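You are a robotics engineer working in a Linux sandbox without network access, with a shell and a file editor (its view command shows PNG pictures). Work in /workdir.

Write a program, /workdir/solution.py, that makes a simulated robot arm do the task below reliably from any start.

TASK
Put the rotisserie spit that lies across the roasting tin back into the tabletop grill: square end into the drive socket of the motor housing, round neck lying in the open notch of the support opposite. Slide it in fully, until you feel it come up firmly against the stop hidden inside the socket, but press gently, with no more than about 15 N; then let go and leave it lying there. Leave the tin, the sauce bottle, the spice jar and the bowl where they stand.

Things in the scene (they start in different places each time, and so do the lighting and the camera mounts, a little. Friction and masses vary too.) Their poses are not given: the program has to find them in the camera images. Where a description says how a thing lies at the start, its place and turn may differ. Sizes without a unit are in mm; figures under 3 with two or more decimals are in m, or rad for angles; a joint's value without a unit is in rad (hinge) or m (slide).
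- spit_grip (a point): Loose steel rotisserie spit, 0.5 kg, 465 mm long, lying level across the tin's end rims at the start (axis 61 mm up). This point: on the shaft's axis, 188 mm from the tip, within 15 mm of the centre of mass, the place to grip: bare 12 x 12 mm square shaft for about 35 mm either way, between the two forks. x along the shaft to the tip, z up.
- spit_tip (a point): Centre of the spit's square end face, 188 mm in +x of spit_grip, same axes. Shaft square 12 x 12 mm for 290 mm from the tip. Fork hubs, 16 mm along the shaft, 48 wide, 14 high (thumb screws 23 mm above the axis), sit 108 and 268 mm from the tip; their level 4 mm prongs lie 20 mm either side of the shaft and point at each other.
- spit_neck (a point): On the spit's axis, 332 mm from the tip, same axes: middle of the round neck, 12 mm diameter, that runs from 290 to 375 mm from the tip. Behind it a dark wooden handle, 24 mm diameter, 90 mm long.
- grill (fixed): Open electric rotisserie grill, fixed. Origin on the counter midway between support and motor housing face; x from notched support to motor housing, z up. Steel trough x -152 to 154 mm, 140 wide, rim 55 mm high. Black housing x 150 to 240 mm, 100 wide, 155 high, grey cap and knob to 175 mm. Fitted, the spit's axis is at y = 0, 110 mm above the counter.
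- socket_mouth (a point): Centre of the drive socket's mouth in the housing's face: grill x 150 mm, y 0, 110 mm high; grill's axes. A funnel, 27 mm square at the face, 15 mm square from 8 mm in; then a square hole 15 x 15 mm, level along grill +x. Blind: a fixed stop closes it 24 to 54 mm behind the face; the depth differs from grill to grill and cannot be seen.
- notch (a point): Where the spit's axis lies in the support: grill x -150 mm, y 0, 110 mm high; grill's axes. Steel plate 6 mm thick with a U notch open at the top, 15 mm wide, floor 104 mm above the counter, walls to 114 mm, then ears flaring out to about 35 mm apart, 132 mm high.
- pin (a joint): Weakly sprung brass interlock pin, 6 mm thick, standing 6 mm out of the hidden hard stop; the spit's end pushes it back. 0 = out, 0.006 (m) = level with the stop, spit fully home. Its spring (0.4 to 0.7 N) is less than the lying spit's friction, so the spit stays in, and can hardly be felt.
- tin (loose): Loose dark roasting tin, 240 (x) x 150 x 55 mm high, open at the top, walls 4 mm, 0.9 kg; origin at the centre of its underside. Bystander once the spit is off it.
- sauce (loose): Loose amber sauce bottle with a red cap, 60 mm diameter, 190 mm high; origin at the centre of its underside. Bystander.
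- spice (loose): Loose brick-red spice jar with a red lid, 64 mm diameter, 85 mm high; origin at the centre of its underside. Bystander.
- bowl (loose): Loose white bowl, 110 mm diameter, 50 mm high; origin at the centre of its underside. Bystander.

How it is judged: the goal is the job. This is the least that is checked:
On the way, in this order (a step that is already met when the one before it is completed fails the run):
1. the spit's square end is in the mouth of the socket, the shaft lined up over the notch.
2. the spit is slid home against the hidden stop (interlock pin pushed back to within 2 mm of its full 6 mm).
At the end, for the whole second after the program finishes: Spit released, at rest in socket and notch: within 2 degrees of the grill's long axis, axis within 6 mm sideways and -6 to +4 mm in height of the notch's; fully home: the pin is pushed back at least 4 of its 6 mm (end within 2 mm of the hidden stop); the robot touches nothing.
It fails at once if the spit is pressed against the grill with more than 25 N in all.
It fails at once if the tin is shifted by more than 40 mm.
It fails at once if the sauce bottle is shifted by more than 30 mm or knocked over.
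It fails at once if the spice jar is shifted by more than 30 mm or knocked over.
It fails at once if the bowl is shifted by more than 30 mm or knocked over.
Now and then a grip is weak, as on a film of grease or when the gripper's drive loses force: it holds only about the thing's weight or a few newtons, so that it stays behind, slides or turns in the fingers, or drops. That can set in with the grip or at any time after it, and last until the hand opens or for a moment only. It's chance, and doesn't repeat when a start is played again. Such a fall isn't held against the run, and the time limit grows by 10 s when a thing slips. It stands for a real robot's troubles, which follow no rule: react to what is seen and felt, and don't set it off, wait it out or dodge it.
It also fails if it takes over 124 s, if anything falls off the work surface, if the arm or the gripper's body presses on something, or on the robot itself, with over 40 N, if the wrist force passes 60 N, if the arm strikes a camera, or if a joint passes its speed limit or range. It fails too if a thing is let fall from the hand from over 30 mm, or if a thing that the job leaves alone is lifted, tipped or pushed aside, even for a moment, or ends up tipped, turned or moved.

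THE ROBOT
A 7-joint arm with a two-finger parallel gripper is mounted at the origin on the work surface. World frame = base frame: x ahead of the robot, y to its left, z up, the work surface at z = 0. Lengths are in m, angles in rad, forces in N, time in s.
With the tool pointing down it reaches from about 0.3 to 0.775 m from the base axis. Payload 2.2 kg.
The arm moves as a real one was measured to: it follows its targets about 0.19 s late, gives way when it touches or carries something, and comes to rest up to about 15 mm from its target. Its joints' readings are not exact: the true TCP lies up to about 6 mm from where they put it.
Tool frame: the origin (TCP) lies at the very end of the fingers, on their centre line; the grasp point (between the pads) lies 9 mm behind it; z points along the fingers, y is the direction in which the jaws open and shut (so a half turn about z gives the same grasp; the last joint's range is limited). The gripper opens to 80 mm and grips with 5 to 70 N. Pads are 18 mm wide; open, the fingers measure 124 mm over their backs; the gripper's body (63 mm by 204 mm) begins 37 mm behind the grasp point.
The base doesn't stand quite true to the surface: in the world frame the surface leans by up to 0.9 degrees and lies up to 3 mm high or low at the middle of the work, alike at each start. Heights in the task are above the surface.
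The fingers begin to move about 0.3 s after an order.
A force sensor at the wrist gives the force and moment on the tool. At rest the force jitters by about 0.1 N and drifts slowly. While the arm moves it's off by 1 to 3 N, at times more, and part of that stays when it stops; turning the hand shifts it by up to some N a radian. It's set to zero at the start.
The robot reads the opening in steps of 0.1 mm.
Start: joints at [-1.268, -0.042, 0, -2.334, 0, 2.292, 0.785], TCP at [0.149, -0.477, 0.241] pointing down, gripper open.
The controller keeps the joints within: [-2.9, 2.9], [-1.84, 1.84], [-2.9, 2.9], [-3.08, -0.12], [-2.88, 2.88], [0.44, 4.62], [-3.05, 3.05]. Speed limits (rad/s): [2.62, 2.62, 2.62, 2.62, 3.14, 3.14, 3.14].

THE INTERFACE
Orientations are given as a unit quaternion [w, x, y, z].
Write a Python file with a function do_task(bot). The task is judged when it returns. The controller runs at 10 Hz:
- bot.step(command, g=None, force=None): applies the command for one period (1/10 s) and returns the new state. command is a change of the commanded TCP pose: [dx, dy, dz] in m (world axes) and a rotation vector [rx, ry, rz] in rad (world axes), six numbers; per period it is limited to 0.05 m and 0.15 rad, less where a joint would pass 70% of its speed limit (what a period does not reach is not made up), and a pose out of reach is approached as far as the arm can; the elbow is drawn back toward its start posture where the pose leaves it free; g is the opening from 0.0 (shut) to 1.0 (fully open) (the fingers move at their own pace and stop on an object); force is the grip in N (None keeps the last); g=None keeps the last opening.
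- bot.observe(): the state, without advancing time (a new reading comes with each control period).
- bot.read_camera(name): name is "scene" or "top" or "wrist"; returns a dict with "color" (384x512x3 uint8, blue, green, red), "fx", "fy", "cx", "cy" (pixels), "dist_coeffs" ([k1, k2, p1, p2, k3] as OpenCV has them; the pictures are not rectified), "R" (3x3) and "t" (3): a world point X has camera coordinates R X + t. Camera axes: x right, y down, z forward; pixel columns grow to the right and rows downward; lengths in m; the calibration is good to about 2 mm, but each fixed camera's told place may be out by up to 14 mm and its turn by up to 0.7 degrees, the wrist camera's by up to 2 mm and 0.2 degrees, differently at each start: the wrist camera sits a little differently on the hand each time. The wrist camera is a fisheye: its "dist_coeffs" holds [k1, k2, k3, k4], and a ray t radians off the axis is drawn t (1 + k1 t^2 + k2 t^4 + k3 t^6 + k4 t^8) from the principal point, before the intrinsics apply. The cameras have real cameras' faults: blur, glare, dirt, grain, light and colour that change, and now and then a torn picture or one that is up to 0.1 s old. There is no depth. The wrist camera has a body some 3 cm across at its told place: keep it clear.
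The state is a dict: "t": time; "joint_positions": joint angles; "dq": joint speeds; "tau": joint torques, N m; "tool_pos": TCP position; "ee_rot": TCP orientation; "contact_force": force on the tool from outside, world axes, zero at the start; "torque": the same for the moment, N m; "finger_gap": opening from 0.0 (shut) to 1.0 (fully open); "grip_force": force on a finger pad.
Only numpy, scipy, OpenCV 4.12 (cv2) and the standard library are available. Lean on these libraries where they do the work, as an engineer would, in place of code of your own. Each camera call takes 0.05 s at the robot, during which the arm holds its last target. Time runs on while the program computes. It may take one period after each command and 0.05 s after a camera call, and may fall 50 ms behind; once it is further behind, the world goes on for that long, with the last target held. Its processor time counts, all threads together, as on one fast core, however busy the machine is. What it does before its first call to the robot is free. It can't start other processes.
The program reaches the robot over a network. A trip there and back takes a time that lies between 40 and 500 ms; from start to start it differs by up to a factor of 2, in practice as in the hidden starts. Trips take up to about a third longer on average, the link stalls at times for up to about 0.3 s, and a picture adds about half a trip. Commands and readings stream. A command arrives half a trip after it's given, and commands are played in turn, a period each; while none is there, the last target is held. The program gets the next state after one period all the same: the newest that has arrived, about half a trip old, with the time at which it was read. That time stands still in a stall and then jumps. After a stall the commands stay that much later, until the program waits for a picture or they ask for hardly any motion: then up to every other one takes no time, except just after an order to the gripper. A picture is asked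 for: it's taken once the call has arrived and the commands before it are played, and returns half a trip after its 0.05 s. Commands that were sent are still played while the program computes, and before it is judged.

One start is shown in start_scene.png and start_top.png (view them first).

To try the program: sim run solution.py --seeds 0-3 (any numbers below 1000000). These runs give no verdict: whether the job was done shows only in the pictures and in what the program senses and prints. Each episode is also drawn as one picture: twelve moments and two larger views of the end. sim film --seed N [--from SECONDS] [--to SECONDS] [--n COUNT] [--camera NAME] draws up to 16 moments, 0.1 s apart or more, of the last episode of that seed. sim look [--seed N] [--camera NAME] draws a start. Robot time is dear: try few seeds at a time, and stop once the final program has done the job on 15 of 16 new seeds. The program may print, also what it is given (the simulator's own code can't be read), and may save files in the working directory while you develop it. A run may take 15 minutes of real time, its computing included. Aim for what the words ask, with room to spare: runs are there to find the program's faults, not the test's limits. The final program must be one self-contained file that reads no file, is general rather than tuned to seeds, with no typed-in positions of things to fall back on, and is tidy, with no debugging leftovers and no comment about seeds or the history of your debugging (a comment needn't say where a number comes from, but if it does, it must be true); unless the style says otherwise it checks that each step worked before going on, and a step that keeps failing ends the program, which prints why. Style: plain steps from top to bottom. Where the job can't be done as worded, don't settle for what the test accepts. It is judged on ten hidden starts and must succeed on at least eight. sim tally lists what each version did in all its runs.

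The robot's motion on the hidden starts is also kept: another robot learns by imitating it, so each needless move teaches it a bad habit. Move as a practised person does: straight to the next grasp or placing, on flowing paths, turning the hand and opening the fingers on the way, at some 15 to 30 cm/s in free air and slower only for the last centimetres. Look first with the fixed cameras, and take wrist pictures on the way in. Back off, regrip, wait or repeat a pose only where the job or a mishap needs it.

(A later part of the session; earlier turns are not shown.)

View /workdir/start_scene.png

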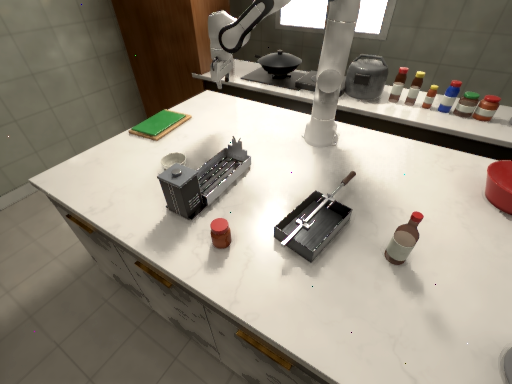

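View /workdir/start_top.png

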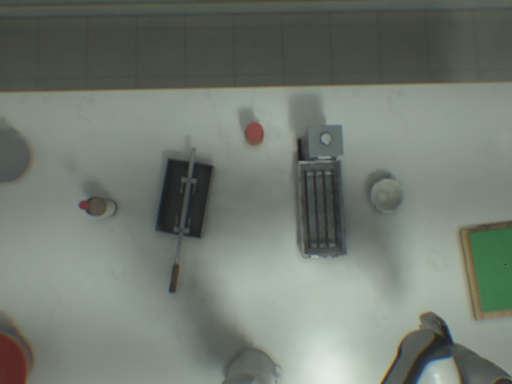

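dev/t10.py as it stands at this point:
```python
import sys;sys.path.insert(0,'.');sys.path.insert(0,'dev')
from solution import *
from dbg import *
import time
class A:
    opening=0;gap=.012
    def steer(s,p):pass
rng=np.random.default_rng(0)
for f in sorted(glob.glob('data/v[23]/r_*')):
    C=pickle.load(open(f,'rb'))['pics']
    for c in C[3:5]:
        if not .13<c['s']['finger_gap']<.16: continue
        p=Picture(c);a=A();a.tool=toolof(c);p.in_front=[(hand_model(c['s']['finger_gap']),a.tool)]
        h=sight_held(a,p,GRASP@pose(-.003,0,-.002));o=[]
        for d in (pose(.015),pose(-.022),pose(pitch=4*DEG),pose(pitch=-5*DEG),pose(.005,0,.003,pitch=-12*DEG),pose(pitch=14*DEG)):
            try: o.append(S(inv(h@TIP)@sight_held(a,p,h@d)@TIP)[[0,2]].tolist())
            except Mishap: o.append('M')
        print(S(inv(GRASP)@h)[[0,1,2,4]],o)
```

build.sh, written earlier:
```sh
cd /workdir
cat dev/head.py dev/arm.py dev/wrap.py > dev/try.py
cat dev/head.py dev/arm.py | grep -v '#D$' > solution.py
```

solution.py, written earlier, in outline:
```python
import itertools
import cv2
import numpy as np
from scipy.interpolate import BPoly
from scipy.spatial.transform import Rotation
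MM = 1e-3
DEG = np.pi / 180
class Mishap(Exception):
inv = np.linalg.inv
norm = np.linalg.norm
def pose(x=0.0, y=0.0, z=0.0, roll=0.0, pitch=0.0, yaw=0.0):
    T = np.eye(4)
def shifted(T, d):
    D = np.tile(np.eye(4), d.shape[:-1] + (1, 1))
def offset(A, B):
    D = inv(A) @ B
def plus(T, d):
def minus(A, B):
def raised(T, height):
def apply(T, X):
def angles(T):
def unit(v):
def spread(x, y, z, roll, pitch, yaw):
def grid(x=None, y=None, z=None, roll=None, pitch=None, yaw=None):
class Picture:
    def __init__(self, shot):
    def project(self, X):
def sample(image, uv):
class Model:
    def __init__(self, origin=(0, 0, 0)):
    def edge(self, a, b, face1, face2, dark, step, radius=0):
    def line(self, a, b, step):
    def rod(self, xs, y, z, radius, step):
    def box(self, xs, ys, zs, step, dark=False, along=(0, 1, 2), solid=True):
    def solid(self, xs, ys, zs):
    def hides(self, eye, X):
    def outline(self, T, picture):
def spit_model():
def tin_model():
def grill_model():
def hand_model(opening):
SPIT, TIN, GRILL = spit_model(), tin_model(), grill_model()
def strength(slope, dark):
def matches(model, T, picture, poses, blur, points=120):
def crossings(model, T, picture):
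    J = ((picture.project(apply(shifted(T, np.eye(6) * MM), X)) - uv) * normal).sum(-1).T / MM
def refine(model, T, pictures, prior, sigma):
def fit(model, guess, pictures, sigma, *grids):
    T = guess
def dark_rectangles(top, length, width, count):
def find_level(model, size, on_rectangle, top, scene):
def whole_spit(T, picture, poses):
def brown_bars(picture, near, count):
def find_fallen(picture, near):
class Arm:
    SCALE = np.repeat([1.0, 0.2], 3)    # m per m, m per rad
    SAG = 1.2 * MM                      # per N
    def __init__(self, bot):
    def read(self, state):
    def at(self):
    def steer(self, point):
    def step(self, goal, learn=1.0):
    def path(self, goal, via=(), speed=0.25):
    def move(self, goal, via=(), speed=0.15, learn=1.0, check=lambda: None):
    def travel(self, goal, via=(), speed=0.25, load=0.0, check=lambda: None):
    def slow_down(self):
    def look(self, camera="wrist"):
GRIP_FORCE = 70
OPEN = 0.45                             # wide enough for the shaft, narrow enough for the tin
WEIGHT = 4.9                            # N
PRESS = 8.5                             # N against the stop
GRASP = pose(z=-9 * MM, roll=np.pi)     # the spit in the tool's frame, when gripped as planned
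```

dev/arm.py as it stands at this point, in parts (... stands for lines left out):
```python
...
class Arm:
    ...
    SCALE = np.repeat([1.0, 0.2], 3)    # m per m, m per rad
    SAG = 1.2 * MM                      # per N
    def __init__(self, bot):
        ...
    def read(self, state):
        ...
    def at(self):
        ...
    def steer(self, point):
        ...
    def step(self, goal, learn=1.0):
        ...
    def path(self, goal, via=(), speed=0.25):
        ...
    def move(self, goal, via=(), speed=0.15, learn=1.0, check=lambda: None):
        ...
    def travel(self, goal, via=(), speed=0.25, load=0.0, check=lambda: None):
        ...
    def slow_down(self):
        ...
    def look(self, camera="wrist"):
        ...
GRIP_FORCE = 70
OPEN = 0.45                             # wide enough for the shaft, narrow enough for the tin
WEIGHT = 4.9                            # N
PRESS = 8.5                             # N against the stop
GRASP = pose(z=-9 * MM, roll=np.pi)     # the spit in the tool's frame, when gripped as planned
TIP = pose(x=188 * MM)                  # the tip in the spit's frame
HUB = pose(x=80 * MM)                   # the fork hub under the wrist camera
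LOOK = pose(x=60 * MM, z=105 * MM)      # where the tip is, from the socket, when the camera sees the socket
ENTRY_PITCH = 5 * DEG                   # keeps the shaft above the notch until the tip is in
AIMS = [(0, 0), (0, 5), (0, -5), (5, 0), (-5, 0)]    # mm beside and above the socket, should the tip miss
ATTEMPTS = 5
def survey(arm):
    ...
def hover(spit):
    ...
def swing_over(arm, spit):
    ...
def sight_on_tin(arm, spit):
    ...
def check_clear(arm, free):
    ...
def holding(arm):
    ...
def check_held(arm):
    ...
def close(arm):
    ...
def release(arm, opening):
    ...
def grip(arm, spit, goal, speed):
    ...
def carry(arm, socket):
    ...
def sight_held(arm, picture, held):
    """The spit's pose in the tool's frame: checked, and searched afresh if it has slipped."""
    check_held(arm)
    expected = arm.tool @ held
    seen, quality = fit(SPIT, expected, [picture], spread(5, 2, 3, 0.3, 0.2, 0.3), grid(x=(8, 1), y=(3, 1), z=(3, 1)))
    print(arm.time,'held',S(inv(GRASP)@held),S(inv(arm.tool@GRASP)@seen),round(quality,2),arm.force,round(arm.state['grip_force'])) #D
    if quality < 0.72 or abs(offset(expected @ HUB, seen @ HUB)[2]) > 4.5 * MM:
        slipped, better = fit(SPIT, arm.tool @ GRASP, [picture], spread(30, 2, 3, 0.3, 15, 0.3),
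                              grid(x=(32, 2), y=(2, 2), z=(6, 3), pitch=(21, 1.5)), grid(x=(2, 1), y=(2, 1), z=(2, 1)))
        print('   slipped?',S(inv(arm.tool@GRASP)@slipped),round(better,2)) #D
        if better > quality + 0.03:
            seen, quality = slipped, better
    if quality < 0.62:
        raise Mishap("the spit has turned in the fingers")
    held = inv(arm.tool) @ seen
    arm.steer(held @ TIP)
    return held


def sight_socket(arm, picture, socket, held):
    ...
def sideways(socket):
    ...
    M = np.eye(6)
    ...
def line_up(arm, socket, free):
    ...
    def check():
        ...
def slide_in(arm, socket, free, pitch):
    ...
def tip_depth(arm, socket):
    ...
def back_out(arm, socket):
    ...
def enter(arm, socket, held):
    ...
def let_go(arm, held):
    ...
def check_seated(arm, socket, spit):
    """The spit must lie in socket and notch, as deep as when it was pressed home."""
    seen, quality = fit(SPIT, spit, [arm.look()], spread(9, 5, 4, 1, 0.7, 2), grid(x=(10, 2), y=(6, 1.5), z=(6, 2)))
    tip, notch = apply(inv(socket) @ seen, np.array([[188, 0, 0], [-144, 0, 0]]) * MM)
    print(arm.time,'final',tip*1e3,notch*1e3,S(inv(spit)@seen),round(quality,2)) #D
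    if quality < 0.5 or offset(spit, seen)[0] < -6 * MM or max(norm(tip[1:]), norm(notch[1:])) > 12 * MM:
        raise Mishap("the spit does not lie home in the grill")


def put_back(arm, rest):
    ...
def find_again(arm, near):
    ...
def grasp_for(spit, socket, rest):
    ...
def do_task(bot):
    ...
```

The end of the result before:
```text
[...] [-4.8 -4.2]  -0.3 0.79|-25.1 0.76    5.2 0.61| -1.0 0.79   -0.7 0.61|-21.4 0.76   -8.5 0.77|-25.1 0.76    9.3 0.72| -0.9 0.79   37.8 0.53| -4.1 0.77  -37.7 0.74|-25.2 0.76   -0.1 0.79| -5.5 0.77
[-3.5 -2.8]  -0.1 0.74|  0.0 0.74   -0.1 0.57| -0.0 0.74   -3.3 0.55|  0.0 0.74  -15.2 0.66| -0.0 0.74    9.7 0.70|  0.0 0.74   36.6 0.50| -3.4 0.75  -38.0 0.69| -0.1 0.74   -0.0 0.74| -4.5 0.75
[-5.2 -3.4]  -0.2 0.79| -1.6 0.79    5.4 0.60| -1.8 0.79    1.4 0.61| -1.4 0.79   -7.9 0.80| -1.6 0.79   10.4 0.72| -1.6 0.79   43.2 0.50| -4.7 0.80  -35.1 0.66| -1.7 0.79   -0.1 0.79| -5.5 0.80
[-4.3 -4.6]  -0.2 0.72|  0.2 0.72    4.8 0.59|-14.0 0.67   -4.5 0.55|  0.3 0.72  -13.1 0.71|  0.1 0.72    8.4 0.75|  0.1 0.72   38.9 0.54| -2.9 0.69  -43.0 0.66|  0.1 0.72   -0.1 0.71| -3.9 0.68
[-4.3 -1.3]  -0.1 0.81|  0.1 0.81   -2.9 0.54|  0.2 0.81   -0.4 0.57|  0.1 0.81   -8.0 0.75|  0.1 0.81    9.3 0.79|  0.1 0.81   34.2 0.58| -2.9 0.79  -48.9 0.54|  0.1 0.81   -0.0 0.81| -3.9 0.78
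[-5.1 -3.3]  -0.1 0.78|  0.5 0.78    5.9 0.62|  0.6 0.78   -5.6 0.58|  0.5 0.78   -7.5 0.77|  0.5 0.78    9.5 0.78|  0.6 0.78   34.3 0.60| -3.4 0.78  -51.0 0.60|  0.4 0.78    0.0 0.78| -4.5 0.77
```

```bash
cd /workdir && python3 - <<'E'
s=open('dev/arm.py').read()
a=s.index("    if quality < 0.72 or abs(offset(expected @ HUB")
b=s.index("    if quality < 0.62:")
s=s[:a]+'''    sunk = abs(offset(expected @ HUB, seen @ HUB)[2]) > 4.5 * MM
    if sunk or quality < 0.72:
        slipped, better = max((fit(SPIT, expected @ pose(pitch=pitch * DEG), [picture], spread(30, 2, 1, 0.3, 15, 0.3),
                                   grid(x=(32, 2), y=(1.5, 1.5), pitch=(2, 1)), grid(x=(3, 1), pitch=(1, 0.5)))
                               for pitch in range(-20, 21, 5)), key=lambda r: r[1])
        print('   slipped?',S(inv(arm.tool@GRASP)@slipped),round(better,2)) #D
        if better > quality + (-0.02 if sunk else 0.03):
            seen, quality = slipped, better
'''+s[b:]
open('dev/arm.py','w').write(s)
E
sh dev/build.sh; time python3 dev/t10.py
```

```text
[-3.1  2.2 -3.7  0. ] [[-0.0, -0.6], [-0.0, -0.7], [-0.0, -0.7], [-0.0, -0.7], [-0.3, -3.9], [-0.0, -0.7]]
[-2.   1.6 -1.9  0. ] [[-0.0, -0.3], [-0.0, -0.4], [-0.0, -0.5], [-0.0, -0.5], [-0.3, -3.5], [-0.0, -0.5]]
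[-5.2 -1.1 -0.2 -0. ] [[0.0, 0.3], [0.0, 0.3], [-0.8, -8.8], [0.0, 0.3], [-0.2, -2.6], [0.0, 0.3]]
[-4.9  2.3 -3.3 -0. ] [[-0.1, -0.6], [-1.9, -28.2], [-2.6, -31.4], [-2.6, -31.5], [-0.3, -3.6], [-2.6, -31.4]]
[-6.6  3.   2.4 -0. ] [[-0.1, -0.9], [-0.1, -0.6], [-0.1, -0.8], [-0.0, 11.6], [-0.3, -3.4], [-0.1, -0.8]]
[-4.9  3.9 -2.2 -3.8] [[0.0, 0.2], [-0.0, 0.1], [-0.0, 0.1], [0.0, 0.1], [-0.1, -2.7], [-0.0, 0.1]]
[-5.5 -0.3 -2.9 -0. ] [[0.0, 0.4], [0.0, 0.3], [-1.6, -9.0], [0.0, 0.4], [-0.2, -2.9], [0.0, 0.4]]
[-4.7  1.8 -2.4 -0. ] [[-0.0, -0.2], [-0.0, -0.2], [-0.0, -0.1], [-0.0, -0.1], [-0.2, -3.0], [-0.0, -0.1]]
[-2.6  0.2 -6.4  0. ] [[-0.9, -7.2], [-0.8, -6.3], [-1.3, -10.9], [-0.8, -6.9], [-1.2, -9.5], [-0.8, -6.8]]
[-2.7 -0.1 -1.6  9. ] [[-0.0, -0.8], [-0.0, -0.7], [-0.0, -0.8], [-1.1, 14.4], [-0.4, -4.4], [-0.0, -0.8]]
[-3.3  0.  -0.8  0. ] [[-0.1, -1.4], [-0.1, -1.2], [-0.1, -1.4], [-0.1, -1.4], [-0.3, -4.8], [-0.1, -1.4]]
[-4.8  0.2  0.4 -0. ] [[0.1, 1.9], [0.1, 1.2], [0.1, 2.1], [0.1, 1.9], [-0.3, -3.8], [0.1, 2.1]]
[-4.8  1.  -4.3  0. ] [[-0.0, -0.9], [-0.0, -0.7], [-0.0, -0.8], [-0.0, -0.8], [-0.3, -3.9], [-0.0, -0.8]]
[-3.5  1.2 -2.8 -0. ] [[0.0, 0.1], [0.0, 0.3], [0.0, 0.0], [0.0, 0.2], [-0.3, -3.4], [0.0, 0.0]]
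[-5.2  0.5 -3.5  0. ] [[-0.1, -1.7], [-0.1, -1.2], [-0.9, -10.5], [-0.1, -1.4], [-0.4, -4.6], [-0.1, -1.4]]
[-4.3  1.9 -4.8 -0. ] [[-0.0, 0.4], [-0.7, -0.6], [-1.6, -13.0], [-0.2, 8.5], [-0.2, -2.7], [-0.0, 0.4]]
[-4.3  1.4 -1.4 -0. ] [[-0.0, 0.1], [-0.0, 0.1], [-0.0, 0.2], [-0.0, 0.1], [-0.2, -2.9], [-0.0, 0.2]]
[-5.1  1.1 -3.4 -0. ] [[0.0, 0.7], [0.0, 0.6], [0.0, 0.6], [0.0, 0.6], [-0.3, -3.3], [0.0, 0.6]]

real	0m33.197s
user	0m33.290s
sys	0m0.362s
```

```bash
cd /workdir && python3 - <<'E'
s=open('dev/arm.py').read()
a=s.index("    sunk = abs(offset(expected @ HUB")
b=s.index("    if quality < 0.62:")
s=s[:a]+'''    sunk = abs(offset(expected @ HUB, seen @ HUB)[2]) > 4.5 * MM
    if sunk or quality < 0.72:
        fits = [(seen, quality + (-0.02 if sunk else 0.03))]
        for pitch in range(-20, 21, 5):
            fits.append(fit(SPIT, expected @ pose(pitch=pitch * DEG), [picture], spread(30, 2, 1, 0.3, 15, 0.3),
                            grid(x=(32, 2), y=(1.5, 1.5), pitch=(2, 1)), grid(x=(3, 1), pitch=(1, 0.5))))
        # The hub's lower edges mimic a spit that dips further, so dipping counts against a fit.
        seen, quality = max(fits, key=lambda f: f[1] - 0.004 * offset(expected, f[0])[4] / DEG * (f[1] > 0.62))
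        print('   slipped?',S(inv(arm.tool@GRASP)@seen),round(quality,2)) #D
'''+s[b:]
s=s.replace("max(fits, key=lambda f: f[1] - 0.004 * offset(expected, f[0])[4] / DEG * (f[1] > 0.62))","max(fits, key=lambda f: f[1] - 0.004 * offset(expected, f[0])[4] / DEG)")
open('dev/arm.py','w').write(s)
E
sh dev/build.sh; time python3 dev/t10.py
```

```text
[-3.1  2.2 -3.7  0. ] [[-0.0, -0.6], [-0.0, -0.6], [-0.0, -0.6], [-0.0, -0.6], [-0.3, -3.9], [-0.0, -0.7]]
[-2.   1.6 -1.9  0. ] [[-0.0, -0.3], [-0.0, -0.4], [-0.0, -0.5], [-0.0, -0.5], [-0.3, -3.5], [-0.0, -0.5]]
[-5.2 -1.1 -0.2 -0. ] [[0.0, 0.3], [0.0, 0.3], [-0.8, -8.8], [0.0, 0.3], [-0.2, -2.6], [0.0, 0.3]]
[-4.9  2.3 -3.3 -0. ] [[-0.1, -0.5], [-0.1, -0.5], [-0.1, -0.5], [0.1, 8.0], [-0.3, -3.6], [-0.1, -0.5]]
[-6.6  3.   2.4 -0. ] [[-0.1, -0.9], [-0.1, -0.6], [-0.1, -0.8], [-0.0, 11.6], [-0.3, -3.4], [-0.1, -0.8]]
[-4.9  3.9 -2.2 -3.8] [[0.0, 0.2], [-0.0, 0.1], [-0.0, 0.1], [0.0, 0.1], [-0.1, -2.7], [-0.0, 0.1]]
[-5.5 -0.3 -2.9 -0. ] [[0.0, 0.4], [0.0, 0.3], [-1.6, -9.0], [0.0, 0.4], [-0.2, -2.9], [0.0, 0.4]]
[-4.7  1.8 -2.4 -0. ] [[-0.0, -0.0], [-0.0, -0.1], [-0.0, -0.1], [0.1, 9.2], [-0.2, -3.0], [-0.0, -0.1]]
[-2.6  0.2 -6.4  0. ] [[-0.1, -0.7], [-0.1, -0.2], [-1.3, -10.9], [-0.1, -0.5], [-1.2, -9.5], [-0.1, -0.4]]
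[-3.4 -0.4 -2.8  4.4] [[-0.0, 0.0], [-0.0, 0.0], [0.2, -8.6], [-0.0, 0.0], [-0.2, -2.8], [-0.0, 0.0]]
[-3.3  0.  -0.8  0. ] [[-0.1, -1.4], [-0.1, -1.2], [-0.1, -1.4], [-0.1, -1.4], [-0.3, -4.8], [-0.1, -1.4]]
[-4.8  0.2  0.4 -0. ] [[0.1, 1.9], [0.1, 1.2], [0.1, 2.1], [0.2, 11.1], [-0.3, -3.8], [0.1, 2.1]]
[-4.8  1.  -4.3  0. ] [[-0.0, -0.9], [-0.0, -0.7], [-0.0, -0.8], [-0.0, -0.8], [-0.3, -3.9], [-0.0, -0.8]]
[-3.5  1.2 -2.8 -0. ] [[0.0, 0.1], [0.0, 0.3], [0.0, 0.0], [0.0, 0.2], [-0.3, -3.4], [0.0, 0.0]]
[-5.2  0.5 -3.5  0. ] [[-0.1, -1.6], [-0.1, -1.2], [-0.9, -10.5], [-0.1, -1.4], [-0.4, -4.6], [-0.1, -1.4]]
[-4.3  1.9 -4.8 -0. ] [[-0.0, 0.4], [-0.7, -0.6], [-1.6, -13.0], [-0.2, 8.5], [-0.2, -2.7], [-0.0, 0.4]]
[-4.3  1.4 -1.4 -0. ] [[-0.0, 0.2], [-0.0, 0.1], [-0.0, 0.2], [-0.0, 0.1], [-0.2, -2.9], [-0.0, 0.2]]
[-5.1  1.1 -3.4 -0. ] [[0.0, 0.7], [0.0, 0.6], [0.0, 0.7], [0.0, 0.7], [-0.3, -3.3], [0.0, 0.7]]

real	0m31.273s
user	0m31.240s
sys	0m0.458s
```

```bash
cd /workdir && mkdir -p data/old && mv data/r_* data/old/ 2>/dev/null; sim run dev/try.py --seeds 12-15 | grep -v '^    *[0-9]*\.[0-9]* -\?[0-9]'
```

```text
seed 12: ran (86.87 s, 5.98 s of it while the program computed)
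  peaks (forces smoothed over 0.04 s; joint_speed as a share of its limit): {'wrist_N': 12.23, 'joint_speed': 0.22}
  printed:
    data/r_1799217853914943428.pkl
    survey [493.8 289.3  61.    0.   -0.  -16.9] 0.85 [ 698.9 -281.9  110.     0.    -0.    -8.4] 0.75
    6.875 spit [496.3 283.8  68.4   0.1  -0.  -16. ] 0.85 tin [518.8 290.4  66.5  -0.6   0.5 -14.1] 0.89
    9.7667 grip [ 2.3  1.2  2.  -0.2  0.1  0. ] 11.4 70 [-1.9 -1.8  5.1]
    13.95 held [-2.3  0.  -2.  -0.  -0.1  0. ] [-2.9  1.6 -1.3  0.1 -0.1 -0.2] 0.84 [-0.3 -0.1 -5. ] 70
    socket [ 706.7 -294.4  113.4    0.5   -0.7   -9.1] 0.63 tip [45.3 13.3 94.  -1.   0.8  0.1]
       20.35 end True 1.1 [30.2 -4.1 -2.6 -0.9  0.7  0.5] [-8.1 -0.8  3.8]
    21.1417 held [-2.9  1.6 -1.3  0.1 -0.1 -0.2] [-3.4  1.8 -4.2  0.1 -0.1  0.5] 0.76 [-5.5  0.5 -1.2] 70
    24.125 final [31.  -1.9 -3.5] [-300.8  -12.    -1.2] [ 1.5 -1.9  1.3  0.4 -0.2  0.5] 0.81
    Attempt 1 failed: the spit does not lie home in the grill
    26.5833 fallen [ 551.9 -276.9  112.2    3.7   -0.9   -7.6] 0.57
    29.7583 again [ 552.3 -276.8  108.9    0.5    0.    -7.5] 0.85
    34.3833 grip [ 1.4 -0.7  3.7 -0.1  0.1  0.1] 11.4 70 [-0.5  0.6  1.6]
       35.47 end True 0.4 [33.1 -0.2 -1.4  0.2  0.5  0. ] [-9.8  1.2  4.5]
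    36.275 held [-1.4  0.  -3.7 -0.  -0.1 -0. ] [-3.7  1.4 -4.6  0.  -0.1  0.3] 0.78 [-4.6  1.5 -2.6] 70
    39.2667 final [30.9 -1.6 -6.8] [-300.8  -14.5   -1.5] [ 0.3 -1.5 -0.7  0.4 -0.8  0.1] 0.78
    Attempt 2 failed: the spit does not lie home in the grill
    41.75 fallen [ 552.  -278.2  111.3    3.9   -0.7   -7.3] 0.57
    45.0417 again [ 552.2 -278.1  108.4   -0.9    0.1   -7.2] 0.85
    49.75 grip [ 1.4 -0.7  3.8 -0.1  0.1  0.1] 11.4 70 [-0.9  0.6  1.8]
       50.83 end True 0.3 [33.  -0.1 -1.5  0.2  0.5  0. ] [-10.1   3.    5. ]
    51.6417 held [-1.4  0.  -3.8  0.  -0.1  0. ] [-3.8  1.1 -4.   0.  -0.1  0.3] 0.76 [-7.7  2.9  0.9] 70
    54.6583 final [31.  -1.7 -6.6] [-300.7  -15.2   -0.9] [ 0.4 -1.1 -0.4  0.8 -0.9 -0.1] 0.79
    Attempt 3 failed: the spit does not lie home in the grill
    57.1333 fallen [ 552.3 -278.7  109.6    3.    -0.5   -7.1] 0.57
    60.5167 again [ 552.2 -278.7  108.2   -1.     0.1   -7. ] 0.85
    64.9083 grip [ 1.5 -0.2  3.9 -0.1  0.1  0. ] 11.4 70 [-1.9  1.   1.4]
       66.11 end True 0.3 [33.1 -0.1 -2.2  0.3  0.7  0. ] [-10.3   3.1   4.1]
    66.8833 held [-1.5  0.  -3.9 -0.  -0.1  0. ] [-3.8  1.1 -3.6 -0.  -0.1  0.3] 0.77 [-7.4  2.2  0.2] 70
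    69.925 final [31.  -1.8 -7. ] [-300.7  -15.2   -1.4] [ 0.4 -1.1 -1.1  0.5 -1.  -0.1] 0.78
    Attempt 4 failed: the spit does not lie home in the grill
    72.6917 fallen [ 552.6 -279.1  114.3    2.2    4.9   -6.6] 0.58
    76.1167 again [ 552.1 -278.6  108.7   -1.    -0.1   -7. ] 0.85
    80.375 grip [ 1.3 -0.2  4.1 -0.1  0.1  0. ] 11.4 70 [-2.4  1.3  1.6]
       81.61 end True 0.3 [33.  -0.1 -2.3  0.3  0.8  0. ] [-9.8  3.4  3.9]
    82.3917 held [-1.3  0.  -4.1  0.  -0.1 -0. ] [-3.5  1.1 -4.6  0.  -0.1  0.2] 0.77 [-7.1  2.   0.2] 70
    85.3917 final [31.2 -1.9 -5.6] [-300.5  -15.2   -0.6] [ 0.7 -1.2  0.3  0.3 -1.  -0.1] 0.79
    Attempt 5 failed: the spit does not lie home in the grill
    Giving up after 5 attempts.
seed 13: ran (25.62 s, 0.75 s of it while the program computed)
  peaks (forces smoothed over 0.04 s; joint_speed as a share of its limit): {'wrist_N': 10.27, 'joint_speed': 0.2}
  printed:
    data/r_1799217853949720255.pkl
    survey [585.4 212.   61.   -0.    0.  -13. ] 0.87 [ 678.4 -266.2  110.     0.    -0.    -6.2] 0.75
    6.6 spit [584.7 202.1  67.1   0.1   0.  -12.4] 0.84 tin [604.  202.8  63.    0.4  -0.4 -10.6] 0.87
    9.675 grip [ 2.7  1.4  2.1  0.   0.2 -0.1] 11.4 70 [-0.9 -1.1  4.1]
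    13.625 held [-2.7  0.  -2.1  0.  -0.2 -0. ] [-4.   1.4 -3.8  0.2 -0.2 -0.1] 0.84 [ 0.6 -0.5 -4.4] 70
    socket [ 678.7 -278.5  109.     0.2   -0.4   -4.9] 0.71 tip [52.6 11.8 99.8 -0.9  0.4 -1.8]
       20.09 end True 1.6 [34.2  1.6 -4.4 -0.6  1.   0.3] [-8.9  2.6  5. ]
    20.9083 held [-4.   1.4 -3.8  0.2 -0.2 -0.1] [-4.2  0.9 -3.   0.3 -0.2 -0.2] 0.73 [-5.5  2.4  0.8] 70
    24.1167 final [35.5 -0.8 -2.3] [-296.5   -1.1   -0.4] [ 1.5 -1.  -0.8  0.4 -0.7 -0.1] 0.8
    The spit is home.
seed 14: ran (39.42 s, 2.32 s of it while the program computed)
  peaks (forces smoothed over 0.04 s; joint_speed as a share of its limit): {'wrist_N': 9.79, 'joint_speed': 0.2}
  printed:
    data/r_1799217853912907192.pkl
    survey [574.3 196.1  61.    0.   -0.   11.4] 0.87 [ 680.9 -196.5  110.     0.     0.     8.1] 0.73
    6.3833 spit [580.9 185.8  64.5   0.1  -0.2  11.7] 0.84 tin [601.3 185.4  62.5   0.8  -1.   11.2] 0.86
    The grip is weak; gripping again.
    11.325 grip [ 2.4  0.5  1.1  0.1  0.2 -0. ] 11.4 70 [-1.9 -0.4  3. ]
    Attempt 1 failed: the spit is not in the fingers
    14.9583 fallen [584.9 186.2  66.3   1.4  -1.2  11.3] 0.63
    18.6333 again [583.8 185.4  66.5  -1.8  -1.6  11.3] 0.85
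    23.2 grip [ 0.3 -0.3  1.4 -0.2  0.1  0. ] 11.4 70 [0.  0.6 0.1]
    26.95 held [-0.3  0.  -1.4  0.  -0.1  0. ] [-3.4  0.9 -2.6  0.  -0.  -0.4] 0.82 [-0.6  0.  -4.5] 70
    socket [ 683.2 -212.3  110.2    0.5   -0.5    8.8] 0.72 tip [52.6 16.2 98.  -1.2  0.6 -1.5]
       34.04 end True 0.2 [44.5  0.4 -1.4 -0.8  0.5  0.1] [-8.2  3.   4. ]
    34.9 held [-3.4  0.9 -2.6  0.  -0.  -0.4] [-4.   1.1 -4.6  0.   0.  -0.3] 0.75 [-6.4  1.6  0.3] 70
    37.9333 final [45.3 -0.5 -3.8] [-286.7   -1.    -0.6] [ 1.7 -1.2  0.1  0.2 -0.   0. ] 0.72
    The spit is home.
seed 15: ran (28.21 s, 0.83 s of it while the program computed)
  peaks (forces smoothed over 0.04 s; joint_speed as a share of its limit): {'wrist_N': 9.57, 'joint_speed': 0.27}
  printed:
    data/r_1799217854188413775.pkl
    survey [ 548.7 -177.    61.    -0.    -0.     8. ] 0.87 [694.9 201.6 110.    0.   -0.  -10.6] 0.73
    6.175 spit [ 549.6 -185.5   61.7    0.    -0.1    8.4] 0.85 tin [ 568.8 -187.8   58.9    0.5   -0.4    8.5] 0.88
    9.825 grip [ 5.1 -2.4 -6.9  0.3 -0.  -0. ] 11.0 70 [-1.8  0.2  2.5]
    14.2 held [-5.1  0.   6.9 -0.   0.  -0. ] [-7.3  3.8  7.1  0.1  0.1 -0.3] 0.76 [-0.6  0.3 -4.9] 70
    socket [701.8 200.6 115.1   0.9   0.  -10.1] 0.71 tip [46.4 -1.2 94.2 -0.8 -0.1 -0.5]
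       21.97 end True 0.9 [46.2  0.1 -3.1  0.9  0.7 -0.3] [-8.1 -3.4  3.6]
    23.0083 held [-7.3  3.8  7.1  0.1  0.1 -0.3] [-7.5  3.7  6.3  0.2  0.  -0.1] 0.74 [-7.1 -0.3  0.7] 70
    26.6417 final [46.8  1.4 -5.8] [-285.1   -0.    -1. ] [ 1.  -0.3 -1.1  0.   0.1  0.2] 0.69
    The spit is home.
seed 12 drawn, picture: /workdir/pics/film_28_12.png
seed 13 drawn, picture: /workdir/pics/film_28_13.png
seed 14 drawn, picture: /workdir/pics/film_28_14.png
seed 15 drawn, picture: /workdir/pics/film_28_15.png
4 run
```

View /workdir/pics/film_28_12.png

```bash
cd /workdir && cat dev/dbg.py dev/show.py dev/trace.py dev/wrap.py
```

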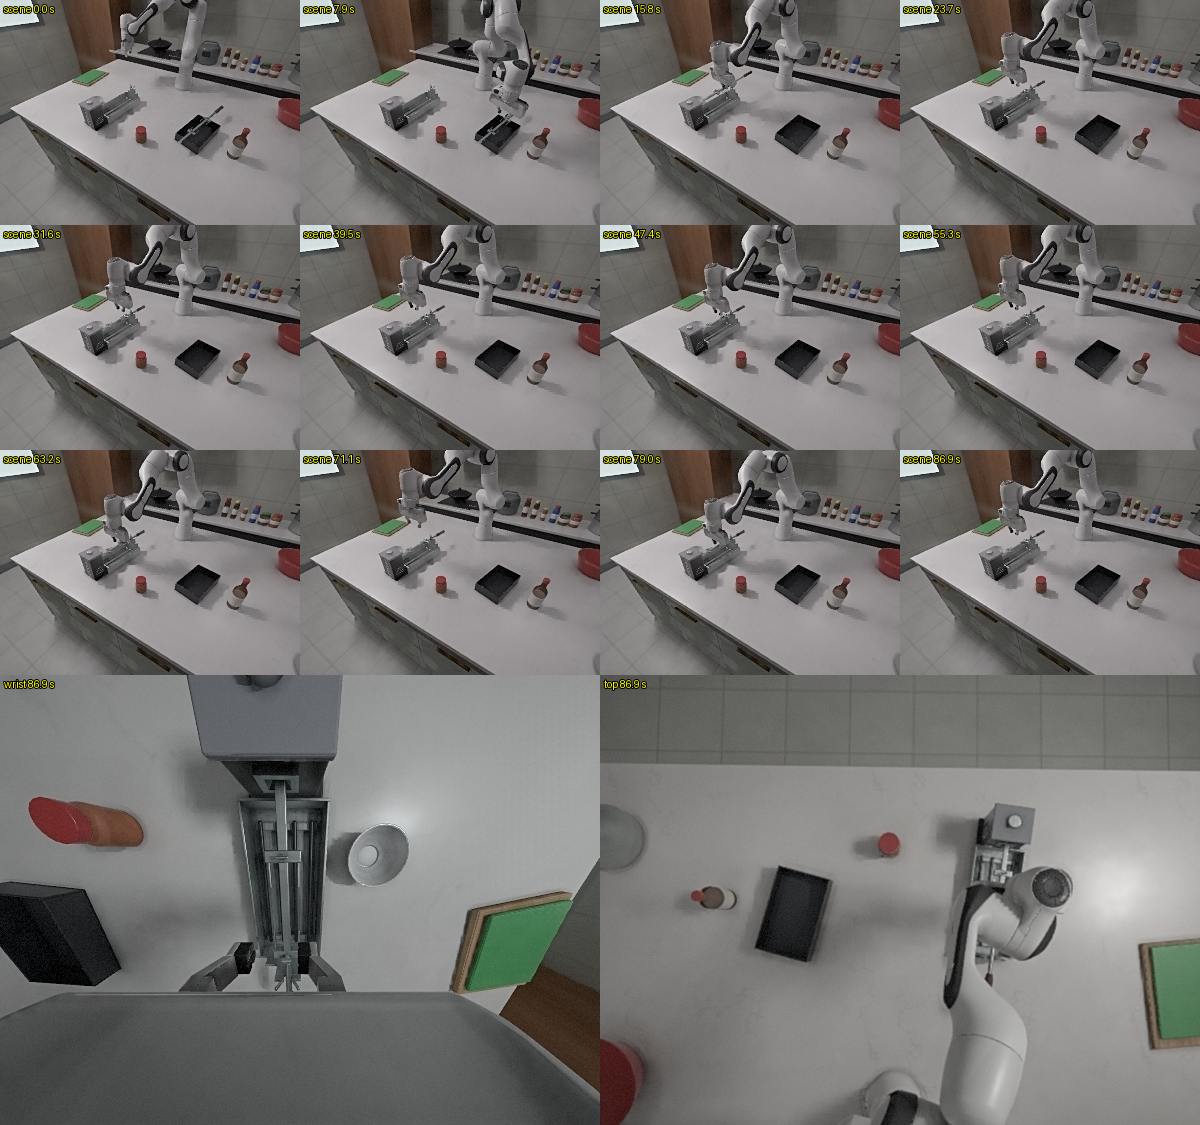

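```text
import cv2,numpy as np,pickle,glob
from scipy.spatial.transform import Rotation
from mont import mont
np.set_printoptions(precision=1,suppress=True,linewidth=200)
def S(T): return np.round(np.r_[T[:3,3]*1e3,Rotation.from_matrix(T[:3,:3]).as_euler('xyz',degrees=True)],1)
def U(v):
    T=np.eye(4);T[:3,3]=np.array(v[:3])/1e3;T[:3,:3]=Rotation.from_euler('xyz',v[3:],degrees=True).as_matrix();return T
def toolof(c):
    T=np.eye(4);T[:3,:3]=Rotation.from_quat(c['s']['ee_rot'],scalar_first=True).as_matrix();T[:3,3]=c['s']['tool_pos'];return T
def draw(pic,items,sc=3,gam=.6,crop=(90,380,0,340)):
    im=(255*(pic.shot['color']/255.)**gam).astype(np.uint8)
    im=cv2.resize(im,None,fx=sc,fy=sc,interpolation=cv2.INTER_CUBIC)
    for k,(m,T,*o) in enumerate(items):
        X=m.outline(T,pic,*o)[0]
        for u in pic.project(X@T[:3,:3].T+T[:3,3]):
            cv2.circle(im,tuple(int(v) for v in (u+.5)*sc),1,[(0,255,0),(0,0,255),(255,255,0)][k],-1)
    return im[crop[2]*sc:crop[3]*sc,crop[0]*sc:crop[1]*sc]
import sys;sys.path.insert(0,'dev')
from dbg import *
P=[p for p in pickle.load(open(sys.argv[1],'rb'))['pics'] if p['name']=='wrist']
I=[]
for i,p in enumerate(P):
    im=(255*(p['color']/255)**.7).astype('uint8'); cv2.putText(im,f"{i} t={p['s']['t']:.1f}",(5,375),0,.6,(0,255,255),1); I.append(im)
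mont(I[:12],sys.argv[2])
import sys;sys.path.insert(0,'dev')
from kin import *
import pickle,glob
np.set_printoptions(precision=1,suppress=True,linewidth=220)
d=pickle.load(open(sys.argv[1],'rb'))
a,b,st=map(int,sys.argv[2:5])
s=d['pics'][0]['s'];cp=s['tool_pos'].copy();cR=Rot.from_quat(s['ee_rot'],scalar_first=True)
pi={p['i'] for p in d['pics']}
for i,(c,g,f,s) in enumerate(d['log']):
    cp=cp+c[:3];cR=Rot.from_rotvec(c[3:])*cR
    Rm=Rot.from_quat(s['ee_rot'],scalar_first=True)
    if i in pi and a<=i<b: print('pic')
    if a<=i<b and i%st==0: print(i,round(s['t'],2),cp*1e3,(s['tool_pos']-cp)*1e3,np.degrees((Rm*cR.inv()).as_rotvec()),'q',np.degrees(s['joint_positions']).round().astype(int),'dq',(s['dq']*100).round().astype(int),s['contact_force'],round(s['finger_gap']*80,1),round(s['grip_force']))


import pickle as _pk, time as _tm, traceback as _tb
_real=do_task
np.set_printoptions(precision=1,suppress=True,linewidth=200)
def S(T): return np.round(np.r_[T[:3,3]*1e3,np.degrees(angles(T))],1)
class _Rec:
    def __init__(s,b): s.b=b; s.log=[]; s.pics=[]; s.n=0; s.k=0
    def step(s,c,g=None,force=None):
        if g==0: s.n+=1
        if FAULT and s.n:
            kind,a,b=FAULT
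            if kind=='drop' and s.n>=a and s.k<4: g=.4; s.k+=1
            if kind=='weak' and s.k==0:
                if s.n>=a:
                    if g==0: force=5
                    else: s.k=1
        r=s.b.step(c,g,force); s.log.append((np.array(c),g,force,r)); return r
    def observe(s): return s.b.observe()
    def read_camera(s,n):
        c=s.b.read_camera(n); s.pics.append(dict(c,name=n,s=s.b.observe(),i=len(s.log))); return c
def do_task(bot):
    r=_Rec(bot); fn=f'data/r_{_tm.time_ns()}.pkl'; print(fn)
    try: _real(r)
    except Exception: print(_tb.format_exc())
    _pk.dump(dict(log=r.log,pics=r.pics),open(fn,'wb'))
FAULT=None
```

```bash
cd /workdir && mkdir -p data/v4 && mv data/r_* data/v4/ && cat > dev/t12.py <<'E'
import sys;sys.path.insert(0,'.');sys.path.insert(0,'dev')
from solution import *
from dbg import *
C=pickle.load(open('data/v4/r_1799217853914943428.pkl','rb'))['pics']
c=C[3];p=Picture(c);tool=toolof(c);p.in_front=[(hand_model(c['s']['finger_gap']),tool),(SPIT,tool@GRASP@pose(-.003,.0016,-.001))]
g=U([698.9,-281.9,110,0,0,-8.4])
a,q=fit(GRILL, g, [p], spread(30, 30, 8, 0.4, 0.5, 1),grid(x=(33, 3), y=(33, 2.2), z=(6, 6)), grid(x=(4, 1), y=(2, 1), z=(6, 2)));print(S(a),q)
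b,q=fit(GRILL, g, [p], spread(30, 30, 8, 0.4, 0.5, 2),grid(x=(33, 3), y=(33, 2.2), z=(6, 6)), grid(x=(2, 2), y=(3, 1), z=(6, 3),yaw=(3,.5)));print(S(b),q)
cv2.imwrite('m.png',np.hstack([draw(p,[(GRILL,a)],sc=2),draw(p,[(GRILL,b)],sc=2)]))
E
python3 dev/t12.py
```

View /workdir/m.png

```text
[ 707.3 -294.7  110.9    0.2   -0.7   -9.1] 0.6206119693966647
[ 707.4 -295.7  109.1    0.4   -0.1   -6.6] 0.6902271983885369
```

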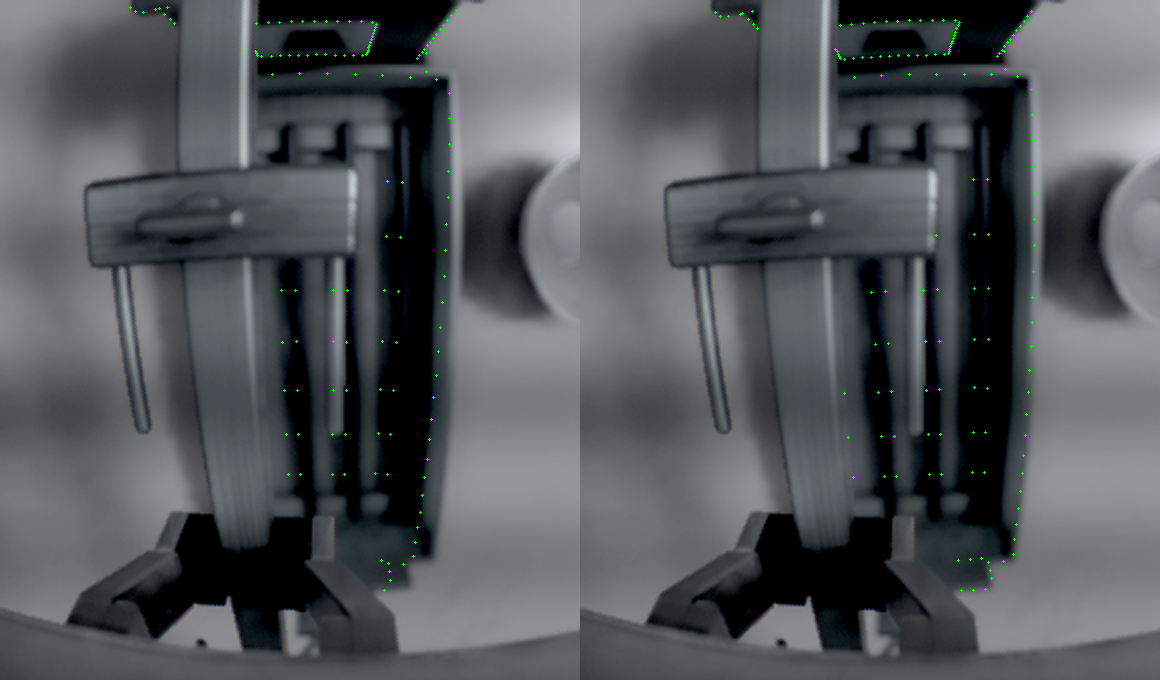

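```bash
cd /workdir && cat > dev/t13.py <<'E'
import sys;sys.path.insert(0,'.');sys.path.insert(0,'dev')
from solution import *
from dbg import *
import time
def P(c):
    p=Picture(c)
    if c['name']=='wrist': p.in_front=[(hand_model(c['s']['finger_gap']),toolof(c))]
    return p
for f in sorted(glob.glob('data/v[234]/r_*')):
    C=pickle.load(open(f,'rb'))['pics']
    H=[i for i,c in enumerate(C) if c['name']=='wrist' and .13<c['s']['finger_gap']<.16]
    if len(H)<2 or len(C)<=H[1]+1: continue
    g,q=find_level(GRILL, (380, 140), pose(x=110 * MM, z=110 * MM), P(C[0]), P(C[1]))
    c=C[H[0]];p=P(c);tool=toolof(c)
    h,_=fit(SPIT, tool@GRASP, [p], spread(5, 2, 3, 0.3, 0.2, 0.3), grid(x=(8, 1), y=(3, 1), z=(5, 1)))
    p.in_front.append((SPIT,h))
    fin,qf=fit(SPIT, toolof(C[H[1]])@inv(tool)@h, [P(C[H[1]+1])], spread(9, 5, 4, 1, 0.7, 2), grid(x=(10, 2), y=(6, 1.5), z=(6, 2)))
    a,qa=fit(GRILL, g, [p], spread(30, 30, 8, 0.4, 0.5, 1),grid(x=(33, 3), y=(33, 2.2), z=(6, 6)), grid(x=(4, 1), y=(2, 1), z=(6, 2)))
    t=time.time()
    b,qb=fit(GRILL, g, [p], spread(30, 30, 8, 0.4, 0.5, 1),grid(x=(33, 3), y=(33, 2.2), z=(6, 6)), grid(x=(3, 1.5), y=(2, 1), z=(6, 2),yaw=(3,.6)))
    t=time.time()-t
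    F=lambda T:apply(inv(T)@fin,np.array([[188,0,0],[-144,0,0]])*MM)[:,1:].ravel()*1e3
    print(f[5:7],'survey dyaw %.1f'%(S(g)[5]-S(fin)[5]),'old',F(a),'%.2f'%qa,'new',F(b),'%.2f'%qb,S(inv(a)@b),'%.2f'%t, '%.2f'%qf)
E
python3 dev/t13.py
```

```text
v2 survey dyaw -0.6 old [-0.5 -5.7 -0.4  1. ] 0.66 new [-0.5 -5.7 -0.4  1. ] 0.66 [ 0.  0.  0. -0.  0.  0.] 0.10 0.81
v2 survey dyaw -1.5 old [  9.3 -26.6   0.7 -13. ] 0.65 new [  9.3 -26.7   0.7 -13. ] 0.65 [-0.  -0.   0.1  0.  -0.   0. ] 0.10 0.75
v2 survey dyaw -0.9 old [  0.6 -10.3  -3.1   3.8] 0.78 new [  0.6 -10.3  -3.1   3.8] 0.78 [-0.  0.  0. -0.  0. -0.] 0.11 0.82
v2 survey dyaw -1.3 old [ 1.8 -7.2 -3.5  2.1] 0.68 new [ 1.8 -7.2 -3.5  2.1] 0.68 [ 0. -0.  0. -0.  0.  0.] 0.10 0.73
v2 survey dyaw -1.5 old [-1.2 -0.9 -3.   2. ] 0.73 new [-1.2 -0.9 -3.   2.1] 0.73 [ 0.  0.  0. -0. -0. -0.] 0.10 0.81
v2 survey dyaw -1.0 old [-1.3 -4.2 -2.3  5.6] 0.59 new [-1.3 -4.3 -2.3  5.5] 0.59 [-0.   0.   0.1  0.  -0.   0. ] 0.09 0.78
v2 survey dyaw -0.3 old [ 0.5 -3.  -0.8  2.8] 0.75 new [ 0.5 -3.  -0.8  2.8] 0.75 [0. 0. 0. 0. 0. 0.] 0.09 0.82
v2 survey dyaw -0.5 old [ 2.  -1.8 -1.1  1. ] 0.70 new [ 2.  -1.8 -1.1  1. ] 0.70 [ 0. -0.  0.  0.  0.  0.] 0.10 0.79
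v3 survey dyaw -1.7 old [-0.8 -4.  -2.4  2. ] 0.72 new [-0.8 -4.  -2.4  2. ] 0.72 [0. 0. 0. 0. 0. 0.] 0.09 0.79
v3 survey dyaw -0.8 old [1.1 1.  1.1 6.4] 0.76 new [1.1 1.  1.1 6.4] 0.76 [ 0.  0.  0.  0.  0. -0.] 0.09 0.79
v3 survey dyaw 1.8 old [-3.  -3.5  4.5 30.2] 0.77 new [-3.  -3.5  4.5 30.2] 0.77 [ 0.  0.  0. -0.  0. -0.] 0.09 0.44
v4 survey dyaw -0.8 old [-0.6 -3.7 -1.  -0.5] 0.72 new [-0.6 -3.7 -1.  -0.5] 0.72 [-0.  0.  0. -0.  0. -0.] 0.09 0.71
v4 survey dyaw -1.0 old [ -1.9  -3.5 -12.1  -0.9] 0.63 new [-1.9  1.2  2.2 -0. ] 0.70 [ 0.9 -1.2 -4.4 -0.2  0.7  2.5] 0.09 0.81
v4 survey dyaw -1.4 old [-0.8 -3.  -1.1 -0.1] 0.71 new [-0.8 -3.  -1.1 -0.1] 0.71 [ 0. -0.  0. -0.  0.  0.] 0.09 0.80
v4 survey dyaw -0.8 old [ 1.6 -6.5  0.2 -1. ] 0.68 new [ 1.6 -6.5  0.2 -1. ] 0.68 [ 0.  0.  0. -0.  0.  0.] 0.09 0.70
```

```bash
cd /workdir && python3 - <<'E'
s=open('dev/arm.py').read()
s=s.replace("""grid(x=(33, 3), y=(33, 2.2), z=(6, 6)), grid(x=(4, 1), y=(2, 1), z=(6, 2)))""","""grid(x=(33, 3), y=(33, 2.2), z=(6, 6)),
                            grid(x=(3, 1.5), y=(2, 1), z=(6, 2), yaw=(3, 0.6)))""")
s=s.replace("""    if quality < 0.5 or offset(spit, seen)[0] < -6 * MM or max(norm(tip[1:]), norm(notch[1:])) > 12 * MM:
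""","""    in_place = norm(tip[1:]) < 14 * MM and abs(notch[1]) < 20 * MM and abs(notch[2]) < 12 * MM
    if quality < 0.5 or offset(spit, seen)[0] < -6 * MM or not in_place:
""")
open('dev/arm.py','w').write(s)
E
sh dev/build.sh; python3 dev/trace.py data/v4/r_1799217853912907192.pkl 66 125 1 | sed 's/q \[.*dq \[[^]]*\]//'
```

```text
66 9.01 [588.4 191.4  53.8] [-5.6 -4.5  3.5] [-0.7  0.9 -0.4]  [ 0.   0.2 -0.1] 29.9 0
67 9.12 [588.4 191.4  53.8] [-5.5 -4.5  3.4] [-0.7  0.8 -0.4]  [-0.2  0.4 -0.1] 18.8 0
68 9.18 [588.4 191.4  53.8] [-5.4 -4.6  3.3] [-0.7  0.8 -0.4]  [-0.  -0.5  0.3] 13.0 1
69 9.32 [588.4 191.4  53.8] [-5.3 -4.8  3.1] [-0.7  0.8 -0.4]  [-1.9 -0.5  4.4] 11.4 70
70 9.43 [588.4 191.4  53.8] [-5.1 -4.8  3.2] [-0.7  0.8 -0.4]  [-0.9 -0.2  1.9] 11.8 21
71 9.53 [588.4 191.4  53.8] [-5.1 -4.7  3.1] [-0.7  0.8 -0.3]  [-0.3 -0.2  1.4] 11.8 15
72 9.62 [588.4 191.4  53.8] [-5.  -4.7  3. ] [-0.7  0.8 -0.3]  [-0.5 -0.1  1.5] 11.8 15
73 9.72 [588.4 191.4  53.8] [-5.  -4.7  2.9] [-0.7  0.8 -0.3]  [-0.4 -0.1  1.6] 11.8 15
74 9.82 [588.4 191.4  53.8] [-5.  -4.7  2.9] [-0.7  0.8 -0.3]  [-0.4 -0.1  1.6] 11.8 15
75 9.93 [588.4 191.4  53.8] [-4.9 -4.7  2.8] [-0.7  0.7 -0.3]  [-0.6 -0.1  1.4] 11.8 15
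76 10.02 [588.4 191.4  53.8] [-4.9 -4.7  2.7] [-0.7  0.7 -0.3]  [-0.4 -0.2  1.5] 11.8 15
77 10.12 [588.4 191.4  53.8] [-4.9 -4.7  2.7] [-0.7  0.7 -0.3]  [-0.3 -0.1  1.4] 11.8 15
78 10.22 [588.4 191.4  53.8] [-4.8 -4.7  2.6] [-0.7  0.7 -0.3]  [-0.1  0.3  0.3] 12.2 0
79 10.32 [588.4 191.4  53.8] [-5.  -4.6  2.4] [-0.7  0.8 -0.4]  [ 0.3  0.  -0.3] 18.2 0
80 10.42 [588.4 191.4  53.8] [-5.1 -4.4  2.2] [-0.7  0.8 -0.4]  [-0.1 -0.2 -0.1] 19.7 0
81 10.53 [587.7 191.1  53.3] [-4.6 -4.   2.7] [-0.7  0.8 -0.4]  [-0.   0.1 -0.1] 20.0 0
82 10.62 [587.2 190.8  52.9] [-4.1 -3.7  2.9] [-0.7  0.8 -0.4]  [-0.  -0.1 -0.1] 20.0 0
83 10.71 [586.9 190.6  52.7] [-3.9 -3.5  3.1] [-0.6  0.9 -0.4]  [-0.  -0.1 -0.1] 20.0 0
84 10.82 [586.7 190.5  52.6] [-3.7 -3.5  3.2] [-0.6  0.9 -0.4]  [-0.   0.1 -0.1] 20.0 0
85 10.92 [586.6 190.4  52.5] [-3.6 -3.4  3.2] [-0.6  0.9 -0.4]  [0.  0.2 0.1] 20.0 0
86 11.03 [586.6 190.4  52.5] [-3.5 -3.4  3.2] [-0.6  0.9 -0.4]  [ 0.3  0.3 -0. ] 19.6 0
87 11.12 [586.6 190.4  52.5] [-3.5 -3.5  3. ] [-0.6  0.9 -0.4]  [ 0.9 -3.1  0.5] 12.3 3
88 11.22 [586.6 190.4  52.5] [-3.4 -3.6  3. ] [-0.6  0.9 -0.4]  [-1.2 -0.2  1.8] 11.4 70
89 11.32 [586.6 190.4  52.5] [-3.4 -3.6  3. ] [-0.6  0.9 -0.4]  [-1.9 -0.4  3. ] 11.4 70
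90 11.43 [585.5 189.5  56.5] [-2.2 -2.7 -1. ] [-0.5  0.7 -0.3]  [-1.  -0.2  2.2] 11.8 25
91 11.51 [584.6 188.6  64.9] [-1.3 -1.7 -9.5] [-0.4  0.6 -0.2]  [-1.3 -0.3  2.1] 11.8 24
92 11.62 [583.8 187.1  77.5] [ -0.5  -0.3 -22.1] [-0.3  0.5 -0.2]  [-0.8  0.1  2.2] 11.8 24
93 11.7 [583.1 184.3  93.9] [  0.2   2.6 -38.4] [-0.2  0.4 -0.1]  [-1.  -0.1  2. ] 11.8 24
94 11.82 [582.2 178.9 113. ] [  1.1   8.  -57.6] [-0.1  0.4  0. ]  [-0.7 -0.2  2.1] 11.8 24
95 11.93 [581.3 169.7 133.3] [  2.1  17.1 -77.9] [-0.1  0.3  0.2]  [-0.1  0.6  0. ] 11.8 24
96 12.03 [580.1 156.3 153.1] [  3.4  30.5 -97.4] [0.  0.1 0.4]  [-0.6  0.7 -2.9] 11.8 24
97 12.12 [578.7 138.9 170.4] [   6.1   47.7 -111.9] [ 0.1 -0.2  0.6]  [-1.1  0.6 -3.6] 11.8 24
98 12.22 [577.2 118.9 184.4] [   9.9   66.7 -117.1] [ 0.2 -0.6  0.8]  [ 0.2  2.6 -4.7] 11.5 24
99 12.31 [575.6  97.3 195.2] [  13.5   86.2 -115.1] [ 0.2 -0.9  1. ]  [ 0.7  1.6 -1.1] 4.0 0
100 12.42 [575.5  97.2 196.6] [ 16.4  80.6 -92.5] [ 0.  -1.1  0.9]  [ 0.1  1.  -1.8] 0.4 0
101 12.52 [575.2  97.2 202.9] [ 17.3  71.4 -74.3] [-0.2 -1.2  0.7]  [ 2.1 -0.5  1.2] 0.4 0
102 12.62 [574.6  97.6 213.7] [ 17.   55.6 -60.7] [-0.4 -1.2  0.5]  [-0.8  0.9  2.7] 0.4 0
103 12.72 [572.8  98.7 228.5] [ 17.   35.2 -57.2] [-0.6 -1.2  0.1]  [2.  2.9 0.3] 0.4 0
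104 12.82 [569.2 101.1 246.4] [ 18.7  12.6 -62.3] [-0.7 -1.1 -0.3]  [ 2.  -0.4  0.7] 0.4 0
105 12.92 [562.7 105.5 266. ] [ 23.1  -8.6 -73.2] [-0.6 -1.1 -0.8]  [-0.7 -0.9  0.4] 0.4 0
106 13.01 [552.5 112.5 285.5] [ 31.3 -21.1 -88.5] [-0.5 -1.1 -1.1]  [-0.4  0.1 -0.7] 0.4 0
107 13.12 [539.1 121.7 302. ] [  42.8  -30.1 -100.3] [-0.4 -1.  -1.3]  [ 0.1  0.4 -0.2] 7.4 0
108 13.21 [524.5 131.8 313.9] [  55.5  -39.3 -105.5] [-0.4 -0.9 -1.3]  [ 0.6  0.9 -0.5] 16.0 0
109 13.29 [510.4 141.5 321.8] [  67.2  -47.8 -103.5] [-0.3 -0.9 -1.3]  [ 0.4 -0.4 -1.2] 24.3 0
110 13.42 [498.2 149.8 326.7] [ 74.7 -52.7 -86.5] [-0.3 -0.8 -0.9]  [-0.1 -1.5 -1.1] 36.8 0
111 13.5 [489.  156.2 329.5] [ 78.8 -55.1 -72. ] [-0.2 -0.7 -0.5]  [ 0.3 -1.5  0.6] 45.0 0
112 13.62 [483.2 160.2 330.8] [ 73.6 -49.1 -46.9] [-0.2 -0.7 -0. ]  [ 1.  -0.6 -0.1] 57.5 0
113 13.72 [481.1 161.6 331.2] [ 64.2 -39.7 -29.1] [-0.2 -0.7  0.2]  [-0.  -2.4  1. ] 67.3 0
114 13.82 [481.1 161.6 331.2] [ 51.6 -29.2 -17.3] [-0.2 -0.6  0.5]  [ 0.8  0.2 -0.5] 76.4 0
115 13.92 [481.1 161.6 331.2] [ 37.7 -18.7  -9.4] [-0.3 -0.6  0.6]  [ 1.2  0.4 -0.6] 79.5 0
116 14.03 [481.1 161.6 331.2] [ 24.4 -10.1  -5. ] [-0.4 -0.6  0.7]  [ 0.5  1.8 -0.8] 80.0 0
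117 14.12 [481.1 161.6 331.2] [15.3 -5.  -3.3] [-0.5 -0.6  0.8]  [ 0.4  0.8 -1. ] 80.0 0
118 14.2 [481.1 161.6 331.2] [10.7 -3.2 -2.9] [-0.6 -0.6  0.8]  [-0.   0.2 -0.8] 80.0 0
119 14.32 [481.1 161.6 331.2] [ 7.  -2.8 -3. ] [-0.6 -0.5  0.7]  [ 0.7  0.3 -0.6] 80.0 0
pic
120 15.92 [482.4 162.9 330.5] [ 4.6 -4.5 -3.3] [-0.6 -0.4  0.7]  [ 0.5 -0.  -0.4] 80.0 0
121 16.02 [486.1 166.8 328.5] [ 0.9 -8.4 -1.2] [-0.6 -0.4  0.7]  [ 0.4 -0.2 -0.3] 80.0 0
122 16.11 [492.  172.9 324.8] [ -5.  -14.5   2.4] [-0.6 -0.4  0.7]  [ 0.4  0.3 -0.1] 80.0 0
123 16.22 [499.8 181.  319.4] [-12.7 -22.6   7.9] [-0.6 -0.4  0.7]  [ 0.3 -0.  -0.2] 80.0 0
124 16.28 [508.9 190.5 311.8] [-21.9 -32.1  15.4] [-0.6 -0.4  0.7]  [ 0.4  0.1 -0.2] 80.0 0
```

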